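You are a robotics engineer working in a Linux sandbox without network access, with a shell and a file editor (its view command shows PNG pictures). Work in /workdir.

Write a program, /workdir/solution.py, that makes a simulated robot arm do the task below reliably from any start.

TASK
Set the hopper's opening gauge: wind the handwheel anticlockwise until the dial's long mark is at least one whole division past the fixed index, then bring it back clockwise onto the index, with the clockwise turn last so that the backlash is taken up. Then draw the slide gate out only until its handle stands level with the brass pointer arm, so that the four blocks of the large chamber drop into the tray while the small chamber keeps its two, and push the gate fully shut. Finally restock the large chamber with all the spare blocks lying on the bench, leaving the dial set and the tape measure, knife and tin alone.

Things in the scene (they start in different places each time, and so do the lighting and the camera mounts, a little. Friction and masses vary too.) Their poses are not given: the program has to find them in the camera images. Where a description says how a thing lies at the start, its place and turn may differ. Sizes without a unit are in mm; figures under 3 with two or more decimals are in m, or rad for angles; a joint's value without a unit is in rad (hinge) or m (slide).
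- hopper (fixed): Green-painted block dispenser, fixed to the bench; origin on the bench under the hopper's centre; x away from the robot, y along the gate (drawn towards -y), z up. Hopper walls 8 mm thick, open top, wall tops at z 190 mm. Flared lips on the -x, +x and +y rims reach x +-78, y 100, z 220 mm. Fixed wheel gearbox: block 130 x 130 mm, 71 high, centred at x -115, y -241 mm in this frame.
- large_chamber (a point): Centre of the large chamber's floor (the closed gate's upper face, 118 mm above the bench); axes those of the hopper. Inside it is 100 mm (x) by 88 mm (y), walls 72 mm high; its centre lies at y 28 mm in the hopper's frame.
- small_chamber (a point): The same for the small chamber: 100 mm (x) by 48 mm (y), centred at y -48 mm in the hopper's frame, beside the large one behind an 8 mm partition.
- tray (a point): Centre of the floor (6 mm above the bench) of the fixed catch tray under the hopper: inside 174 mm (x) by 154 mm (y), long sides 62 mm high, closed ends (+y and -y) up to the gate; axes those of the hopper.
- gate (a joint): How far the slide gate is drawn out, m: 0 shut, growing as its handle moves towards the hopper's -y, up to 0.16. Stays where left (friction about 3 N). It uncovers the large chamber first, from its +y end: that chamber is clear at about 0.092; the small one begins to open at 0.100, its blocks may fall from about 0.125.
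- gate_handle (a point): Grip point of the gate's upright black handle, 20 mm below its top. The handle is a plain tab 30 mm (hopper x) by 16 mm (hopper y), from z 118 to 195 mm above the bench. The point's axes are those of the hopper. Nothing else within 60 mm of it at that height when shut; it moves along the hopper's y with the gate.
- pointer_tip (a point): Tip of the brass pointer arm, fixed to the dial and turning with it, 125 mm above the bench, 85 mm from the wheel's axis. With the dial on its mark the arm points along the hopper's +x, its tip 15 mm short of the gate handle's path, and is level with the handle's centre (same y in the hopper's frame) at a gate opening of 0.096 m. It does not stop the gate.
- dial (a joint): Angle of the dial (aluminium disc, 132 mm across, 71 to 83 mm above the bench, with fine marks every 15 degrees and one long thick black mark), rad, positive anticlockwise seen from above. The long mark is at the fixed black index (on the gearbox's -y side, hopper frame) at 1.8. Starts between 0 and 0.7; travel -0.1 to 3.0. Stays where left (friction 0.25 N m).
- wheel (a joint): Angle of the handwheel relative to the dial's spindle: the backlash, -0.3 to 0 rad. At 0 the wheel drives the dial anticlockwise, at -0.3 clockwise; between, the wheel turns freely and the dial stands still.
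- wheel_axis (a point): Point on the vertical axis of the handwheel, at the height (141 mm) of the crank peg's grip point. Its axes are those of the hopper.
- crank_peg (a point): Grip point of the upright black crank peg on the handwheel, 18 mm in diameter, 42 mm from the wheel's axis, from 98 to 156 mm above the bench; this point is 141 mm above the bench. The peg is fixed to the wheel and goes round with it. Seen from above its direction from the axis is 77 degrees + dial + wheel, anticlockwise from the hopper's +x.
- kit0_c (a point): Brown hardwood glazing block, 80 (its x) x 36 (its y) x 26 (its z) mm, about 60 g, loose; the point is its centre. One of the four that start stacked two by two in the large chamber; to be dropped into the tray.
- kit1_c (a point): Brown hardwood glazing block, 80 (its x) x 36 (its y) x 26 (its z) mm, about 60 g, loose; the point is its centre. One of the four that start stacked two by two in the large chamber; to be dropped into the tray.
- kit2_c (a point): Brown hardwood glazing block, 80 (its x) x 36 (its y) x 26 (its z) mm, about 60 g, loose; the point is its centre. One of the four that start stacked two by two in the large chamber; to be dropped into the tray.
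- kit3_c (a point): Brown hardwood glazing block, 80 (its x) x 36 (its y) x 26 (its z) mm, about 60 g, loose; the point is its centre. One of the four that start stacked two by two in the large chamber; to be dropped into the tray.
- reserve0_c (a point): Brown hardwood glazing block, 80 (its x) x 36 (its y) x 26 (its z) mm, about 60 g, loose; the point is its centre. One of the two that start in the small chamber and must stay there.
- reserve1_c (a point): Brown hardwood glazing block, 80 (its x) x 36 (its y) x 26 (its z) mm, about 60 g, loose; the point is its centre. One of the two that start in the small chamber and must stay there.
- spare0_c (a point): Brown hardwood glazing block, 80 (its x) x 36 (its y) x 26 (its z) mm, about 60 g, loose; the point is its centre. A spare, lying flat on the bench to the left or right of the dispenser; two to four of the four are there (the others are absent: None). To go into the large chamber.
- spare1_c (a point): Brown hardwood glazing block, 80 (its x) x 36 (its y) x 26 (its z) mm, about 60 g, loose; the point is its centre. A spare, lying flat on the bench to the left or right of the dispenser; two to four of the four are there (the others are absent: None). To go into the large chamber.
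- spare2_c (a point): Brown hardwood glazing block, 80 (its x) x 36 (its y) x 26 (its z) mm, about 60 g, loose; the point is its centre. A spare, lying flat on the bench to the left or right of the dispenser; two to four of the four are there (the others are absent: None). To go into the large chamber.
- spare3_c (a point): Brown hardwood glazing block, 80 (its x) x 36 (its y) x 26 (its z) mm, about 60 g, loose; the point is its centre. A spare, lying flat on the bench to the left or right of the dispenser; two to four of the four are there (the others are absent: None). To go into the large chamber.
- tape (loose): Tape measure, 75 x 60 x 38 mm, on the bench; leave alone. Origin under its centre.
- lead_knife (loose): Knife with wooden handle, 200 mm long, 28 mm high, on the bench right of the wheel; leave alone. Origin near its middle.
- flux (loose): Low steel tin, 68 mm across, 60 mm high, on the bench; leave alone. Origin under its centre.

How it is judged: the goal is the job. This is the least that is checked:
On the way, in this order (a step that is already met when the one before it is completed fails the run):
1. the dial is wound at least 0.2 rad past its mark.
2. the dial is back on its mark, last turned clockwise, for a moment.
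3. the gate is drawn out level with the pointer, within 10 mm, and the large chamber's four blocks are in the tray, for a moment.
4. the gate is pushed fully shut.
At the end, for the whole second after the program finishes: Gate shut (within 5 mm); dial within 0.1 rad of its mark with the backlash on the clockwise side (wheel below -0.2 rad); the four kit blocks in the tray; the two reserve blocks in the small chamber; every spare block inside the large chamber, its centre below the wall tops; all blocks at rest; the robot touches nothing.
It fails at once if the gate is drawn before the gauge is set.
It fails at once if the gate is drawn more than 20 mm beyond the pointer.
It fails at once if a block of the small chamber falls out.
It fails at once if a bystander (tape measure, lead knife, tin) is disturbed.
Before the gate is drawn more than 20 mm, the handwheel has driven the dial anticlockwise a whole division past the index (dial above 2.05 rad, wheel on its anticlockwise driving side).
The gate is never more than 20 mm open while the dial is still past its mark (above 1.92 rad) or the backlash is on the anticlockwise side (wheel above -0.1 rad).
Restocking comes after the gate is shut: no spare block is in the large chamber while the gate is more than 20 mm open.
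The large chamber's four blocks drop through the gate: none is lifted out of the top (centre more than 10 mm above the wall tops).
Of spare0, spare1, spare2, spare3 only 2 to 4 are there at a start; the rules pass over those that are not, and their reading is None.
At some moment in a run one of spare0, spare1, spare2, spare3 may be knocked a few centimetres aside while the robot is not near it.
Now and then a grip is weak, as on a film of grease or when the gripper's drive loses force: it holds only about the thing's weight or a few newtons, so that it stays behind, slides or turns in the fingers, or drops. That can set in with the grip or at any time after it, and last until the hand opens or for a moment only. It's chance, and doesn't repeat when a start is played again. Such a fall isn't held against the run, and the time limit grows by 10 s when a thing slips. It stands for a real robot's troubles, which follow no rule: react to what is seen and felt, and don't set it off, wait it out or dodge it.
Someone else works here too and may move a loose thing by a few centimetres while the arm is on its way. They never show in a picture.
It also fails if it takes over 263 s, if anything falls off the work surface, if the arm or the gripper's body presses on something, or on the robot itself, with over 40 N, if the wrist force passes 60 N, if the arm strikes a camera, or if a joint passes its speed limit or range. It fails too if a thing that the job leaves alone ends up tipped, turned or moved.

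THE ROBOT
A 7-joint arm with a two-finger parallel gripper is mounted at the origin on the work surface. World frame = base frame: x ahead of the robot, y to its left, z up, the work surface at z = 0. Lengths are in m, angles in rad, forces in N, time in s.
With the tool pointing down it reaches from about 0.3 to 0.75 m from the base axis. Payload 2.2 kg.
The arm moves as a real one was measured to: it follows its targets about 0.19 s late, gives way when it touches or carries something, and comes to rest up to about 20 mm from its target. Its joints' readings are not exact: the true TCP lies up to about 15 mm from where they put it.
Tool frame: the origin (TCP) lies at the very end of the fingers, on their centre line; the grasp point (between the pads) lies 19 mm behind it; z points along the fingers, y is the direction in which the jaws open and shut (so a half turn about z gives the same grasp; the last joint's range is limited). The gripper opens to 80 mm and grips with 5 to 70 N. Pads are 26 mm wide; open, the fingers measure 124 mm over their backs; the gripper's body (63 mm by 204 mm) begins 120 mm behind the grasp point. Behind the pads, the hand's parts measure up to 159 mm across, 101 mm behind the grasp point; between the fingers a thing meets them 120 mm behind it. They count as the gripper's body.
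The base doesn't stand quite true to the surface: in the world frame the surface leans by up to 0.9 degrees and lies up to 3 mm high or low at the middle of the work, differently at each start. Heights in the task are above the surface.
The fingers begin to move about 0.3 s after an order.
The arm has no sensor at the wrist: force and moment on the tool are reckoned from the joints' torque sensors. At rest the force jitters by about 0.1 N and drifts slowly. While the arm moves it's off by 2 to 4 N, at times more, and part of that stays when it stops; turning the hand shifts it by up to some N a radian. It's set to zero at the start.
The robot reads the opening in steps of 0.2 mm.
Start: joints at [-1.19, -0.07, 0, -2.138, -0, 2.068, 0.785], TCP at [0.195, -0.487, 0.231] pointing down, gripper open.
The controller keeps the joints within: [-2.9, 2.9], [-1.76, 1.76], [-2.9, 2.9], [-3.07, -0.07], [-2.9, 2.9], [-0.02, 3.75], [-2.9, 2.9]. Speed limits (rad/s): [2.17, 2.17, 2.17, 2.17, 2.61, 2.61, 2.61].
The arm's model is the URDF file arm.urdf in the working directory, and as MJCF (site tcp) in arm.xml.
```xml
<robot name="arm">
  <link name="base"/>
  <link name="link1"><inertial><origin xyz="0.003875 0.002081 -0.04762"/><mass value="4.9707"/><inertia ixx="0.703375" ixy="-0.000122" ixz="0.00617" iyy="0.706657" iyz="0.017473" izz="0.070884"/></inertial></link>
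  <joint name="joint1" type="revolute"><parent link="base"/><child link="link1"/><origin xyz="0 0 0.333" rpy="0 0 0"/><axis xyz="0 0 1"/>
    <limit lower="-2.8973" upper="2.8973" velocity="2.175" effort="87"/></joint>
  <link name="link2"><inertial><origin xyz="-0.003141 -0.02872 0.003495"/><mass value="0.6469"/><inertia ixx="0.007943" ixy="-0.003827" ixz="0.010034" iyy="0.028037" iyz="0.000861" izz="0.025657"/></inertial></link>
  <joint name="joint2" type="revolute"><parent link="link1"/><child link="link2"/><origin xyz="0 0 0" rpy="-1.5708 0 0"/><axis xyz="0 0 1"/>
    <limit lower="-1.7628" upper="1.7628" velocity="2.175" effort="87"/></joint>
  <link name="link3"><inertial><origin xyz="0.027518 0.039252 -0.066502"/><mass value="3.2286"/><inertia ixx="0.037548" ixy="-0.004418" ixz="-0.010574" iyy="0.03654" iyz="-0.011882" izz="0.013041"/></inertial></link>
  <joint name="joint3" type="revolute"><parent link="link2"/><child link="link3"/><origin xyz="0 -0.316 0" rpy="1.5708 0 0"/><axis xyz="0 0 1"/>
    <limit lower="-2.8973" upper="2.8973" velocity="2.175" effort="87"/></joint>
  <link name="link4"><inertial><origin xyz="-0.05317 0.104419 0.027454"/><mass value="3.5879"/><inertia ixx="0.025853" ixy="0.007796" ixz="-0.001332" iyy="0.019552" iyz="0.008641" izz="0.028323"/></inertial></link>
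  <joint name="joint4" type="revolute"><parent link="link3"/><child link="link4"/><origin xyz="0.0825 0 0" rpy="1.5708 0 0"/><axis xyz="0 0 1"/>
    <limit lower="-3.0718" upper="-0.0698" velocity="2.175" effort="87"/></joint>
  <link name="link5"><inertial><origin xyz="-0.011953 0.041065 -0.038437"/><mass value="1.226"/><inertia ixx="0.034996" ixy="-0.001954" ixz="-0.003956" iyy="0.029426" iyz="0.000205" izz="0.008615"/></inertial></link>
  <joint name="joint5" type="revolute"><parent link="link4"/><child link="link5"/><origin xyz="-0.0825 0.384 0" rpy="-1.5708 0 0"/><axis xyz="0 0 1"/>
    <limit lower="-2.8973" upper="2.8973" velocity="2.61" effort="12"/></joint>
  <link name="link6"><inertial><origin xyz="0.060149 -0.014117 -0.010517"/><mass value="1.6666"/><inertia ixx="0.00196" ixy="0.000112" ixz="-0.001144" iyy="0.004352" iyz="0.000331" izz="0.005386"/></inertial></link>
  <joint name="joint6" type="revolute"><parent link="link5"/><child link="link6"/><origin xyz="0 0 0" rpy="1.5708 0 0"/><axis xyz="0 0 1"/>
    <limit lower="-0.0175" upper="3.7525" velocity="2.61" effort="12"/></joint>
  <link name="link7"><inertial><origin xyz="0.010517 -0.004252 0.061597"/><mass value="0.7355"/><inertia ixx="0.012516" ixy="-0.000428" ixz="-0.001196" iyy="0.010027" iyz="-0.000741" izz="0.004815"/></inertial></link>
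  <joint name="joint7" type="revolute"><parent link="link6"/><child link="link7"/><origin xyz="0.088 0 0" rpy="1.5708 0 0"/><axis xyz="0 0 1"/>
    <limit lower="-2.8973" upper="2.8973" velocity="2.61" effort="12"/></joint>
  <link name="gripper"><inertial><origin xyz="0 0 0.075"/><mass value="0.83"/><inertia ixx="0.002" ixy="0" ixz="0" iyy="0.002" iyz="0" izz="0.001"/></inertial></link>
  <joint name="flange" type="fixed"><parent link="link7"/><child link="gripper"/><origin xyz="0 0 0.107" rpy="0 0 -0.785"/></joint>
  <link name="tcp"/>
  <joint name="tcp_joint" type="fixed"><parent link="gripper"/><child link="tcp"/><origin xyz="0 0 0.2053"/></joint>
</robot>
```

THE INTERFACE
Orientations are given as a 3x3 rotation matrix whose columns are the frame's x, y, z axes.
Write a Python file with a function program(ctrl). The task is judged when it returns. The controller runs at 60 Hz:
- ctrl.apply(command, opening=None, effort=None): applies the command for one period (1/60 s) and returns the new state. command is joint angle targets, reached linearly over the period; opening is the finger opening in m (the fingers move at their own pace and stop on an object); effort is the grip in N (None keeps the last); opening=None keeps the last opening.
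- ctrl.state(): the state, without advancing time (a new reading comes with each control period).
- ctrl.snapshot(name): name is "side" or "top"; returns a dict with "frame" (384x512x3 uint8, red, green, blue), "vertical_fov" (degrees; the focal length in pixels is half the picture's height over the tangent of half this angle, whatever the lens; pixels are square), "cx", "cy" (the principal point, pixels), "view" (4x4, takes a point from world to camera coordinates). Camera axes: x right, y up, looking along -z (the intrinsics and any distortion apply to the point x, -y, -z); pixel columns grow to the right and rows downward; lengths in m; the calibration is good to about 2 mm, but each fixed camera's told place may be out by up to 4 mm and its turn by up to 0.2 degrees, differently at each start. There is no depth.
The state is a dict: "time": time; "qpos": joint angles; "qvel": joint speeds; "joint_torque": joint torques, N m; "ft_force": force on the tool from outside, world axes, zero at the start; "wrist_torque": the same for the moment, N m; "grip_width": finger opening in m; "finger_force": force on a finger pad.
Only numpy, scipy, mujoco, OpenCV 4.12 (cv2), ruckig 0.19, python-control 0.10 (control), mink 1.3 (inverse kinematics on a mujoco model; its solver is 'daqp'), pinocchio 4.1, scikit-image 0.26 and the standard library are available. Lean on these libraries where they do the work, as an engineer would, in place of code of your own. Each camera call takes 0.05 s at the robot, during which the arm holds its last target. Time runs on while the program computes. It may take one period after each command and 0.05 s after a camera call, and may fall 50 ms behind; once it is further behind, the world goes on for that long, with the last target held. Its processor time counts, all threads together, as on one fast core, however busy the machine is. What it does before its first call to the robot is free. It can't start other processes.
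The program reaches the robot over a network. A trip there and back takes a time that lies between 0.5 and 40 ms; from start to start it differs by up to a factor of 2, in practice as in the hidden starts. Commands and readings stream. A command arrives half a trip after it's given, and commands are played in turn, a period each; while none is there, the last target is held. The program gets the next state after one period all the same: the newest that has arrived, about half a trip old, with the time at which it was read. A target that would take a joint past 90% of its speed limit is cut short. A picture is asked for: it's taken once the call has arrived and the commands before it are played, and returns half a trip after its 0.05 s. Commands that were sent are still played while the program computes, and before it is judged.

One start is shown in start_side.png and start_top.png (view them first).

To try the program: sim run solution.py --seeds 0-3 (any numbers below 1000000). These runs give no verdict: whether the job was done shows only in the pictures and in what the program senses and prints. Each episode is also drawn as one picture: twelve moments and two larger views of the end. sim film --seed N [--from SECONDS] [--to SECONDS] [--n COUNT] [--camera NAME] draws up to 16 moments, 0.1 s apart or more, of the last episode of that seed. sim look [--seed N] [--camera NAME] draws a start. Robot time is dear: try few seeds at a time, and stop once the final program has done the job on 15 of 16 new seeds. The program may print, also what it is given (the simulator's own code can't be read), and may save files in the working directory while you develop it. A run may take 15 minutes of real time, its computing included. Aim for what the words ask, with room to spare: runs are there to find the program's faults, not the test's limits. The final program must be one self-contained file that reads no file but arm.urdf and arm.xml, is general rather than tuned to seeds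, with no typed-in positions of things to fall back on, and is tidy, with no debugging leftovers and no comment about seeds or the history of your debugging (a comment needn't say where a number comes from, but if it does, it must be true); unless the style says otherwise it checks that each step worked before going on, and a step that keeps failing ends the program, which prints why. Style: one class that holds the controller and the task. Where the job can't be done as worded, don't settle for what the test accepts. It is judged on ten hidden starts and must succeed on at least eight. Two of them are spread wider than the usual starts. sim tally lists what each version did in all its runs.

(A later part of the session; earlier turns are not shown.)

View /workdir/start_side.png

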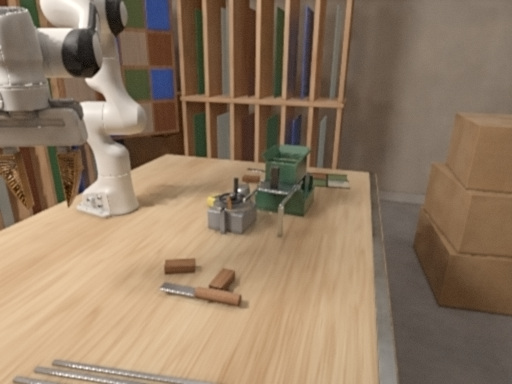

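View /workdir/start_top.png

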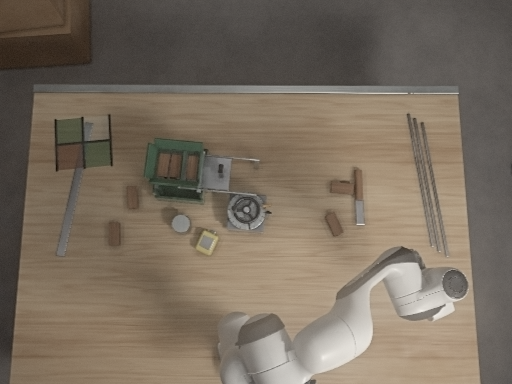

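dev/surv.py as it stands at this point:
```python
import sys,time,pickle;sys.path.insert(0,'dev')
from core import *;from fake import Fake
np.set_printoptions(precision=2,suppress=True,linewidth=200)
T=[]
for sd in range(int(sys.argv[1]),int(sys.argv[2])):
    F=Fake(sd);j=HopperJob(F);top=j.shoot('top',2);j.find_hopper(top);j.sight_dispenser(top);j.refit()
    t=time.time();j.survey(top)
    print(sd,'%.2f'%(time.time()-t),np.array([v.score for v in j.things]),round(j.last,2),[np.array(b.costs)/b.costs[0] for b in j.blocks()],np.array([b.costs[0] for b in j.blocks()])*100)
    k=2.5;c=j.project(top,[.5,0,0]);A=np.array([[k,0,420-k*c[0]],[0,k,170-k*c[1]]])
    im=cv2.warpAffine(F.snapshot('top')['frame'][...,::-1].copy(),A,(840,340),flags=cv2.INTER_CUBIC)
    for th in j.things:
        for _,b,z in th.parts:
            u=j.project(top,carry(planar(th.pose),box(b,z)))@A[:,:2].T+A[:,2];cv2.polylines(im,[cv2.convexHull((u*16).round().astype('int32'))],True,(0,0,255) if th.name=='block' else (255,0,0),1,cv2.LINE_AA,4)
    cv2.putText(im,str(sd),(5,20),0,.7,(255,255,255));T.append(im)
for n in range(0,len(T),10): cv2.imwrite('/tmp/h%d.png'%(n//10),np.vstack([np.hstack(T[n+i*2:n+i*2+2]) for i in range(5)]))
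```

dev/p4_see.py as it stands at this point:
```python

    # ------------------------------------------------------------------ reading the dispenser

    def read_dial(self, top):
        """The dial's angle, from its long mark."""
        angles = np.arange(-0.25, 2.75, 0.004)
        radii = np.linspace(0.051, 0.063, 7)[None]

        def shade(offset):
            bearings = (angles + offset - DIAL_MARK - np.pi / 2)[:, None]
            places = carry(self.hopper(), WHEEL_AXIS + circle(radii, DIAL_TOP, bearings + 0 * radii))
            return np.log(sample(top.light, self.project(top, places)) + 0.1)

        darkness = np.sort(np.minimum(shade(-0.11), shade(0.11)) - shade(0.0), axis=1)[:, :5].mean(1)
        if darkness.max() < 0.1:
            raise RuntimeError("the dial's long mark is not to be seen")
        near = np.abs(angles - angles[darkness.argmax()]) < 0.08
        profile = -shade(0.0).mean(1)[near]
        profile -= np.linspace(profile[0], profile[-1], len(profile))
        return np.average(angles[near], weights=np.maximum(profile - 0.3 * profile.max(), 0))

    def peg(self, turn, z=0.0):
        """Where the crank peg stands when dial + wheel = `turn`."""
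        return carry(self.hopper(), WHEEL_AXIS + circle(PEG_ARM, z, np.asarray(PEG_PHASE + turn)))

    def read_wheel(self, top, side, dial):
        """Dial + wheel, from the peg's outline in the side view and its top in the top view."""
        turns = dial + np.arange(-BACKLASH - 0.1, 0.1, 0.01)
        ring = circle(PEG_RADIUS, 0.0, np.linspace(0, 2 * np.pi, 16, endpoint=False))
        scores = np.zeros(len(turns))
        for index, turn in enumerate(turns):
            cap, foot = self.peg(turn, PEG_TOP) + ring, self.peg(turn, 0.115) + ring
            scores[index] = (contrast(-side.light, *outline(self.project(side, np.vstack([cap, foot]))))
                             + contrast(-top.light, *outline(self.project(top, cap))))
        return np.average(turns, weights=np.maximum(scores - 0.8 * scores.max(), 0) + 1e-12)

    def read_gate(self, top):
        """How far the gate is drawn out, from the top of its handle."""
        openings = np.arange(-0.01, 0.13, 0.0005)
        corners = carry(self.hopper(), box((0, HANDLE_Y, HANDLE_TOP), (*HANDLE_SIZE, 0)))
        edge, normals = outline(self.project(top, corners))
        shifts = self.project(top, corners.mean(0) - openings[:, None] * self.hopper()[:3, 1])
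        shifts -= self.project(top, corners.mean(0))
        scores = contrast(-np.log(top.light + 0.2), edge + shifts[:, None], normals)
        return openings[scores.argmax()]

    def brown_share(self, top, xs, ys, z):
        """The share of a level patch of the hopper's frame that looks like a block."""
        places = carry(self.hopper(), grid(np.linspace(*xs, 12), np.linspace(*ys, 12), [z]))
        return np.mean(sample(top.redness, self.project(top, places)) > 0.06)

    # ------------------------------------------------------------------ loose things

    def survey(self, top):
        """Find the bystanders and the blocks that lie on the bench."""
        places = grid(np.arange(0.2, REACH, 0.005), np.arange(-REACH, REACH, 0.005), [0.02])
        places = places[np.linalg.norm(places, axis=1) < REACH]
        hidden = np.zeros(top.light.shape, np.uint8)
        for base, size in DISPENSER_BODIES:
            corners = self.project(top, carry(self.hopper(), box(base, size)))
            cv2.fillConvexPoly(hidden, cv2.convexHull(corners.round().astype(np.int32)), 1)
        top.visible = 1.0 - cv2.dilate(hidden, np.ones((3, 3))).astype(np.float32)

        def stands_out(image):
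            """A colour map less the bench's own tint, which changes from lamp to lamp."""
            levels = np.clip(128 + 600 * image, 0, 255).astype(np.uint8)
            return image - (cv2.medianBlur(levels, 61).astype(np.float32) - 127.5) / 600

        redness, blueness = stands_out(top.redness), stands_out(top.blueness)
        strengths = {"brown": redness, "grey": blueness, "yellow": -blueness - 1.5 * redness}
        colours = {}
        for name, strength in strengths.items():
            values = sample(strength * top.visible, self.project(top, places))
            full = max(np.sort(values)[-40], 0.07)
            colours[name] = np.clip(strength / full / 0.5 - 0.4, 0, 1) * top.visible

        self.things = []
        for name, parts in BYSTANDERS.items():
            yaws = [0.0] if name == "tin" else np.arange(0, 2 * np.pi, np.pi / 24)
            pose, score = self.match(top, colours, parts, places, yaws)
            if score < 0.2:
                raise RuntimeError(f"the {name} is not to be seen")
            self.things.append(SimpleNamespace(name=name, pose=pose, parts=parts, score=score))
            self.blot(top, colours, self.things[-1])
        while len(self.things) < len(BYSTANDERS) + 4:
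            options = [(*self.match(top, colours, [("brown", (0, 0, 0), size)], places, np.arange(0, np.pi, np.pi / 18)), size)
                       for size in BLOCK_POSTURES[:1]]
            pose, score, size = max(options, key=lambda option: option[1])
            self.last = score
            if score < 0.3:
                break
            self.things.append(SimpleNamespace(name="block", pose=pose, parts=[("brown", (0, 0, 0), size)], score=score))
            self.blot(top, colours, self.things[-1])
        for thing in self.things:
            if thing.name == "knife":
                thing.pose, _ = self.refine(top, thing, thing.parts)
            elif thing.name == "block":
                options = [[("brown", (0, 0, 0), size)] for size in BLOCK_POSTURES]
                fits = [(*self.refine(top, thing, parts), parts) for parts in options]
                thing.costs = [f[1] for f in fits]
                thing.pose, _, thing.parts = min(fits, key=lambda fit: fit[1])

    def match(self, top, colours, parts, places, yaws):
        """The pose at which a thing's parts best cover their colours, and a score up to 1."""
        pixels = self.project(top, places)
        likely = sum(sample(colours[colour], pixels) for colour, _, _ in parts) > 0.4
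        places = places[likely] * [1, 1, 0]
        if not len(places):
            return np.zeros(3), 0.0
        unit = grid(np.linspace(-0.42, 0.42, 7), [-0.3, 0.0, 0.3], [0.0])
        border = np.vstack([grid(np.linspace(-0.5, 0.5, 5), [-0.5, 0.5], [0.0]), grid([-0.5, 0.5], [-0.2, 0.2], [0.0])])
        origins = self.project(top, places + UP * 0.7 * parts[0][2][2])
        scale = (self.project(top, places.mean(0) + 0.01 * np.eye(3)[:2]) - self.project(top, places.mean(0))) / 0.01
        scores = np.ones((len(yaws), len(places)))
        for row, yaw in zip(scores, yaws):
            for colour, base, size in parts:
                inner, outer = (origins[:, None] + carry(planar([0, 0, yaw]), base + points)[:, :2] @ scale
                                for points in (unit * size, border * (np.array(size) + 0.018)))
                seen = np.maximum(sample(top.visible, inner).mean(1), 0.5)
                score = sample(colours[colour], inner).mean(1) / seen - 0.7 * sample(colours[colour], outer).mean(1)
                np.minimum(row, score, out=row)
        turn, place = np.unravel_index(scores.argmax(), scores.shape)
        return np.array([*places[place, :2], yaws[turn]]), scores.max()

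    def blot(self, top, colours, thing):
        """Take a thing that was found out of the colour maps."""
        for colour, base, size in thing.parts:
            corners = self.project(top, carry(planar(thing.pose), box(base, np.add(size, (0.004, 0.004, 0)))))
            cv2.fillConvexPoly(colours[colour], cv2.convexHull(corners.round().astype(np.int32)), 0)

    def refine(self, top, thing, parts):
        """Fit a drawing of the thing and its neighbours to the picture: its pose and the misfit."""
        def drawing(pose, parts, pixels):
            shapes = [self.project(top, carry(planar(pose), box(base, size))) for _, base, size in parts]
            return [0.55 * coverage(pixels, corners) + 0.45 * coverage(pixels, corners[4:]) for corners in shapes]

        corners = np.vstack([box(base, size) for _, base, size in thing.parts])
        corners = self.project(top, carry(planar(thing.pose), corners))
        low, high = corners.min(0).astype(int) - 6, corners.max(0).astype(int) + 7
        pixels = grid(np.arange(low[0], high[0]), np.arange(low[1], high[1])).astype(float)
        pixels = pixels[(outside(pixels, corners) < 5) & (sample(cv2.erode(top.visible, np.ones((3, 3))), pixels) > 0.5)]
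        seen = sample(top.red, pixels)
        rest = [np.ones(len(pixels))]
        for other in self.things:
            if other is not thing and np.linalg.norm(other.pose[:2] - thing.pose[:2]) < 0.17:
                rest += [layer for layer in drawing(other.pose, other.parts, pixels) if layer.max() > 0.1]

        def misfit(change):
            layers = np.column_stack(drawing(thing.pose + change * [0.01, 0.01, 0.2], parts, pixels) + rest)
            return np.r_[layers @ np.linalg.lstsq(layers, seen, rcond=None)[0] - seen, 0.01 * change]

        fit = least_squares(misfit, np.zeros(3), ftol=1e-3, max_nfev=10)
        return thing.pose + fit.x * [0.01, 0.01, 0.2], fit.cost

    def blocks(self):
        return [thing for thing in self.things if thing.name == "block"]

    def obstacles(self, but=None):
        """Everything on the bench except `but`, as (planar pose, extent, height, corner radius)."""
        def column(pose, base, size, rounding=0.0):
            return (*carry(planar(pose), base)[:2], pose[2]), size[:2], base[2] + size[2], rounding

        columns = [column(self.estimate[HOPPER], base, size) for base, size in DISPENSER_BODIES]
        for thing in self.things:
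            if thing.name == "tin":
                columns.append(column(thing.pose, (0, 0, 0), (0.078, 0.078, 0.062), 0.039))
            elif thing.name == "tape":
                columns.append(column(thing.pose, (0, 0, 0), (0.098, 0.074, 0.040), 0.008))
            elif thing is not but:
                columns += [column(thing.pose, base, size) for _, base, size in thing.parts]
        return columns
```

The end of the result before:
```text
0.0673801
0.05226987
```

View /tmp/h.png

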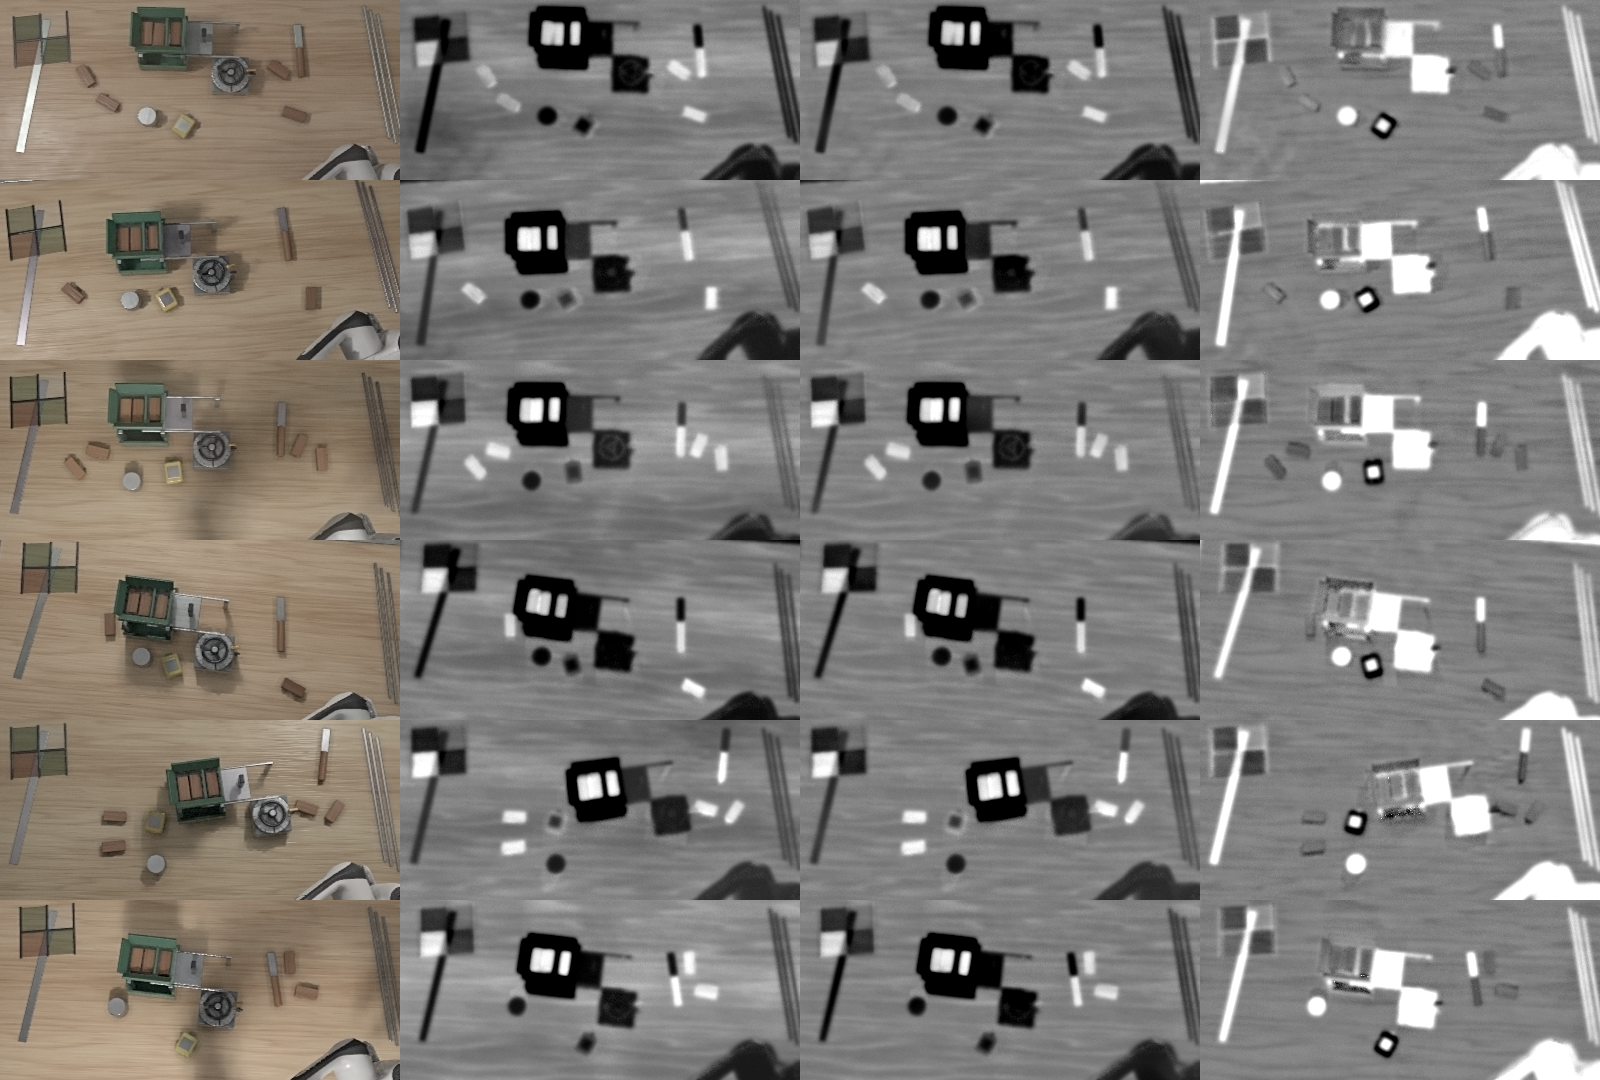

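```bash
cd /workdir; python - <<'E'
s=open('dev/p4_see.py').read()
a=s.index("    def survey(");b=s.index("    def match(")
s=s[:a]+'''    def colour_maps(self, top):
        """Maps from 0 to 1 of what is brown, grey and yellow on the bench."""
        hidden = np.zeros(top.light.shape, np.uint8)
        for base, size in DISPENSER_BODIES:
            corners = self.project(top, carry(self.hopper(), box(base, size)))
            cv2.fillConvexPoly(hidden, cv2.convexHull(corners.round().astype(np.int32)), 1)
        top.visible = 1 - cv2.dilate(hidden, np.ones((3, 3))).astype(np.float32)
        # The bench's own tint changes from lamp to lamp: take it from the bare wood all round.
        redness, blueness = top.redness, top.blueness
        for limit in (0.06, 0.025, 0.025):
            bare = ((np.abs(redness) < limit) & (np.abs(blueness) < 1.6 * limit)) * top.visible
            bare = cv2.erode(bare, np.ones((3, 3)))
            weight = cv2.GaussianBlur(bare, (0, 0), 12) + 1e-4
            redness, blueness = (image - cv2.GaussianBlur(image * bare, (0, 0), 12) / weight
                                 for image in (top.redness, top.blueness))
        colours = {}
        for name, strength, faintest in (("brown", redness, 0.055), ("grey", blueness, 0.12),
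                                         ("yellow", -blueness - 1.5 * redness, 0.1)):
            strength = strength * top.visible
            full = np.maximum(cv2.dilate(strength, np.ones((9, 9))), faintest)
            colours[name] = np.clip(2 * strength / full - 0.5, 0, 1)
        return colours

    def survey(self, top):
        """Find the bystanders and the blocks that lie on the bench."""
        colours = self.colour_maps(top)
        places = grid(np.arange(0.2, 0.82, 0.005), np.arange(-0.66, 0.66, 0.005), [0.02])
        self.things = []
        for name, parts in BYSTANDERS.items():
            yaws = [0.0] if name == "tin" else np.arange(0, 2 * np.pi, np.pi / 24)
            pose, score = self.match(top, colours, parts, places, yaws)
            if score < 0.2:
                raise RuntimeError(f"the {name} is not to be seen")
            self.things.append(SimpleNamespace(name=name, pose=pose, parts=parts, score=score))
            self.blot(top, colours, self.things[-1])
        places = places[np.linalg.norm(places, axis=1) < REACH]
        postures = [[("brown", (0, 0, 0), size)] for size in BLOCK_POSTURES]
        for parts, least in ((postures[0], 0.5), (postures[2], 0.75)):
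            while len(self.blocks()) < 4:
                pose, score = self.match(top, colours, parts, places, np.arange(0, np.pi, np.pi / 18))
                self.last = score
                if score < least:
                    break
                self.things.append(SimpleNamespace(name="block", pose=pose, parts=parts, score=score))
                self.blot(top, colours, self.things[-1])
        for thing in self.things:
            if thing.name == "knife":
                thing.pose, _ = self.refine(top, thing, thing.parts)
            elif thing.name == "block":
                fits = [(*self.refine(top, thing, parts), parts) for parts in postures]
                thing.costs = [f[1] for f in fits]
                thing.pose, _, thing.parts = min(fits, key=lambda fit: fit[1])

'''+s[b:]
open('dev/p4_see.py','w').write(s)
E
cat dev/p[1-4]_*.py > dev/core.py; python dev/surv.py 0 40
```

View /tmp/h2.png

View /tmp/h3.png

```text
0 0.91 [0.92 0.87 0.77 0.97 0.93] 0.0 [array([1.  , 2.45, 9.5 ]), array([1.  , 2.38, 7.92])] [2.89 2.72]
1 0.91 [0.87 0.9  0.74 0.98 0.99 0.98 0.98] 0.98 [array([ 1.  ,  2.36, 19.59]), array([ 1.  ,  1.99, 11.83]), array([1.  , 2.2 , 8.52]), array([ 1.  ,  3.18, 12.5 ])] [2.74 4.76 3.09 2.39]
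2 0.81 [0.91 0.87 0.77 0.98 0.98] 0.57 [array([ 1.  ,  3.24, 10.97]), array([1.  , 2.02, 8.41])] [2.25 3.28]
3 0.88 [0.92 0.89 0.66 0.96 0.94 0.94] 0.47 [array([1.  , 2.62, 8.85]), array([1.  , 2.41, 8.6 ]), array([1.  , 2.6 , 7.08])] [1.37 2.49 1.4 ]
4 0.86 [0.86 0.9  0.7  0.98 0.97 0.95 0.91] 0.91 [array([ 1.  ,  2.68, 11.63]), array([1.  , 3.11, 8.51]), array([1.  , 1.89, 8.28]), array([1.  , 1.33, 5.37])] [4.61 4.72 3.76 3.32]
5 0.78 [0.82 0.9  0.77 0.97 0.97] 0.36 [array([ 1.  ,  3.29, 15.13]), array([1.  , 2.82, 5.25])] [1.02 2.3 ]
6 0.89 [0.92 0.89 0.79 0.97 0.96 0.94 0.88] 0.88 [array([1.  , 2.63, 6.87]), array([1.  , 3.01, 9.  ]), array([1.  , 1.46, 5.03]), array([1.  , 1.97, 4.18])] [1.22 1.73 3.11 3.59]
7 0.88 [0.87 0.88 0.72 0.98 0.96] 0.16 [array([1.  , 1.8 , 7.75]), array([1.  , 2.08, 6.18])] [0.63 2.89]
8 0.78 [0.92 0.92 0.81 0.96 0.89] 0.49 [array([1.  , 2.7 , 5.84]), array([1.  , 1.9 , 8.08])] [2.17 1.79]
9 0.88 [0.91 0.87 0.59 0.97 0.97 0.97] 0.48 [array([ 1.  ,  2.63, 12.29]), array([1.  , 2.76, 7.33]), array([1.  , 2.54, 5.37])] [1.77 2.32 3.67]
10 0.88 [0.88 0.86 0.75 0.97 0.97 0.96] 0.12 [array([ 1.  ,  3.13, 20.75]), array([ 1.  ,  2.42, 10.57]), array([1.  , 2.77, 9.13])] [1.29 1.68 2.33]
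11 0.84 [0.88 0.86 0.79 0.98 0.98] 0.19 [array([ 1.  ,  3.42, 18.08]), array([ 1.  ,  2.95, 11.38])] [1.81 1.8 ]
12 0.88 [0.88 0.91 0.82 1.   0.97 0.97] 0.26 [array([ 1.  ,  3.52, 13.01]), array([ 1.  ,  3.1 , 16.41]), array([ 1.  ,  2.65, 15.85])] [2.   1.44 1.38]
13 0.89 [0.86 0.9  0.8  0.98 0.96 0.94 0.87] 0.87 [array([ 1.  ,  3.56, 15.96]), array([1.  , 2.17, 7.55]), array([1.  , 1.78, 3.43]), array([1.  , 1.3 , 1.95])] [0.89 1.18 2.46 2.74]
14 0.93 [0.92 0.93 0.79 0.99 0.98 0.98 0.95] 0.95 [array([1.  , 2.46, 7.44]), array([ 1.  ,  3.37, 10.91]), array([1.  , 2.98, 8.41]), array([1.  , 3.04, 8.68])] [2.03 1.35 2.21 1.7 ]
15 0.97 [0.96 0.91 0.8  0.98 0.97 0.96 0.79] 0.79 [array([1.  , 2.22, 9.89]), array([1.  , 2.55, 7.06]), array([1.  , 2.33, 6.52]), array([1.  , 1.86, 4.3 ])] [1.56 1.46 1.78 2.39]
16 0.83 [0.88 0.86 0.79 0.99 0.97 0.97] 0.42 [array([ 1.  ,  4.13, 18.55]), array([ 1.  ,  3.9 , 19.62]), array([ 1.  ,  3.52, 12.01])] [2.27 2.09 2.37]
17 0.88 [0.86 0.9  0.74 0.98 0.98 0.97 0.96] 0.96 [array([1.  , 1.83, 8.12]), array([ 1.  ,  1.98, 10.26]), array([1.  , 1.87, 5.21]), array([ 1.  ,  2.4 , 13.36])] [1.3  1.25 1.73 1.18]
18 0.91 [0.94 0.88 0.74 0.97 0.9 ] 0.28 [array([1.  , 1.99, 6.11]), array([1.  , 2.16, 6.34])] [1.21 1.96]
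19 0.85 [0.93 0.87 0.38 0.99 0.97 0.5 ] 0.48 [array([ 1.  ,  3.09, 11.15]), array([1.  , 2.03, 7.08]), array([1.  , 0.89, 1.18])] [ 1.9   1.24 12.23]
20 0.78 [0.95 0.87 0.79 0.98 0.98 0.97 0.95] 0.95 [array([1.  , 3.53, 8.26]), array([1.  , 1.97, 9.31]), array([1.  , 1.73, 4.13]), array([1.  , 1.96, 7.67])] [1.36 2.29 1.6  2.5 ]
21 0.80 [0.89 0.89 0.43 0.98 0.97] 0.53 [array([1.  , 2.68, 7.19]), array([ 1.  ,  1.9 , 13.24])] [2.97 3.07]
22 0.94 [0.91 0.92 0.77 0.98 0.97 0.96 0.96] 0.96 [array([1.  , 2.96, 7.01]), array([ 1.  ,  3.93, 13.09]), array([1.  , 2.23, 8.82]), array([1.  , 2.07, 7.77])] [1.98 1.29 2.2  2.49]
23 0.76 [0.92 0.93 0.65 0.97 0.96] 0.23 [array([1.  , 2.97, 7.54]), array([1.  , 1.64, 6.1 ])] [0.92 2.53]
24 1.03 [0.91 0.92 0.85 0.98 0.97 0.97 0.94] 0.94 [array([1.  , 2.54, 7.04]), array([1.  , 2.95, 7.28]), array([1.  , 2.19, 6.1 ]), array([1.  , 1.82, 4.85])] [2.68 1.8  3.44 4.71]
25 0.94 [0.85 0.92 0.79 0.96 0.96 0.95 0.94] 0.94 [array([1.  , 2.76, 8.94]), array([1.  , 1.27, 5.74]), array([1.  , 2.38, 9.84]), array([1.  , 2.11, 7.95])] [1.01 0.97 1.48 1.97]
26 0.74 [0.9  0.9  0.78 0.99 0.98 0.97] 0.0 [array([1.  , 2.39, 9.17]), array([ 1.  ,  2.08, 10.18]), array([1.  , 2.4 , 5.43])] [1.35 0.91 3.22]
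27 0.97 [0.91 0.88 0.81 0.99 0.98 0.97 0.95] 0.95 [array([1.  , 2.87, 8.17]), array([ 1.  ,  2.69, 12.94]), array([ 1.  ,  3.11, 13.44]), array([ 1.  ,  2.97, 10.73])] [3.55 1.84 1.48 1.79]
28 1.00 [0.92 0.9  0.79 0.98 0.95 0.95 0.86] 0.86 [array([ 1.  ,  2.2 , 12.11]), array([1. , 2.8, 6.8]), array([1.  , 2.71, 6.58]), array([1.  , 2.47, 7.35])] [1.35 1.85 2.1  1.56]
29 0.92 [0.91 0.89 0.8  0.98 0.94 0.94 0.88] 0.88 [array([1.  , 2.36, 6.5 ]), array([1.  , 2.22, 5.53]), array([1.  , 2.58, 7.82]), array([1.  , 2.09, 5.73])] [4.01 2.45 1.4  3.13]
30 0.84 [0.96 0.88 0.78 0.99 0.98 0.94] 0.0 [array([ 1.  ,  2.  , 15.88]), array([ 1.  ,  3.75, 12.13]), array([1.  , 1.91, 9.11])] [1.04 1.81 3.8 ]
31 0.74 [0.83 0.86 0.77 0.99 0.96] 0.28 [array([1.  , 2.1 , 9.91]), array([1.  , 1.75, 8.47])] [2.45 1.16]
32 0.81 [0.9  0.92 0.74 0.98 0.98] 0.21 [array([1.  , 2.63, 8.94]), array([ 1.  ,  2.63, 12.52])] [3.08 2.69]
33 0.79 [0.84 0.88 0.8  0.99 0.99 0.98 0.53] 0.53 [array([1.  , 3.06, 7.18]), array([ 1.  ,  2.86, 13.24]), array([ 1.  ,  2.77, 14.95]), array([1.  , 0.99, 3.57])] [4.1  2.49 3.41 0.27]
34 0.90 [0.92 0.93 0.8  0.98 0.96 0.92 0.77] 0.77 [array([ 1.  ,  2.85, 10.82]), array([1.  , 2.05, 5.34]), array([ 1.  ,  2.73, 10.52]), array([1.  , 2.11, 4.59])] [0.91 1.34 1.22 1.09]
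35 0.82 [0.87 0.89 0.84 0.96 0.95 0.89] 0.38 [array([1.  , 2.07, 6.38]), array([1.  , 2.85, 6.18]), array([1.  , 2.01, 6.69])] [1.95 1.7  2.53]
36 0.86 [0.93 0.93 0.83 0.99 0.98 0.97 0.95] 0.95 [array([1.  , 2.08, 7.89]), array([ 1.  ,  3.36, 20.55]), array([ 1.  ,  2.47, 14.67]), array([ 1.  ,  2.69, 10.12])] [3.57 1.07 1.49 1.94]
37 0.81 [0.89 0.91 0.71 0.97 0.96 0.95] 0.41 [array([1.  , 2.62, 9.98]), array([1.  , 1.78, 3.79]), array([1.  , 2.64, 5.84])] [1.42 3.12 1.38]
38 0.81 [0.93 0.85 0.8  0.99 0.96] 0.33 [array([ 1.  ,  4.36, 13.13]), array([ 1.  ,  2.69, 15.91])] [1.52 2.03]
39 0.87 [0.87 0.91 0.83 0.98 0.91] 0.41 [array([1.  , 2.88, 6.68]), array([1.  , 2.88, 6.9 ])] [1.4 2.1]
```

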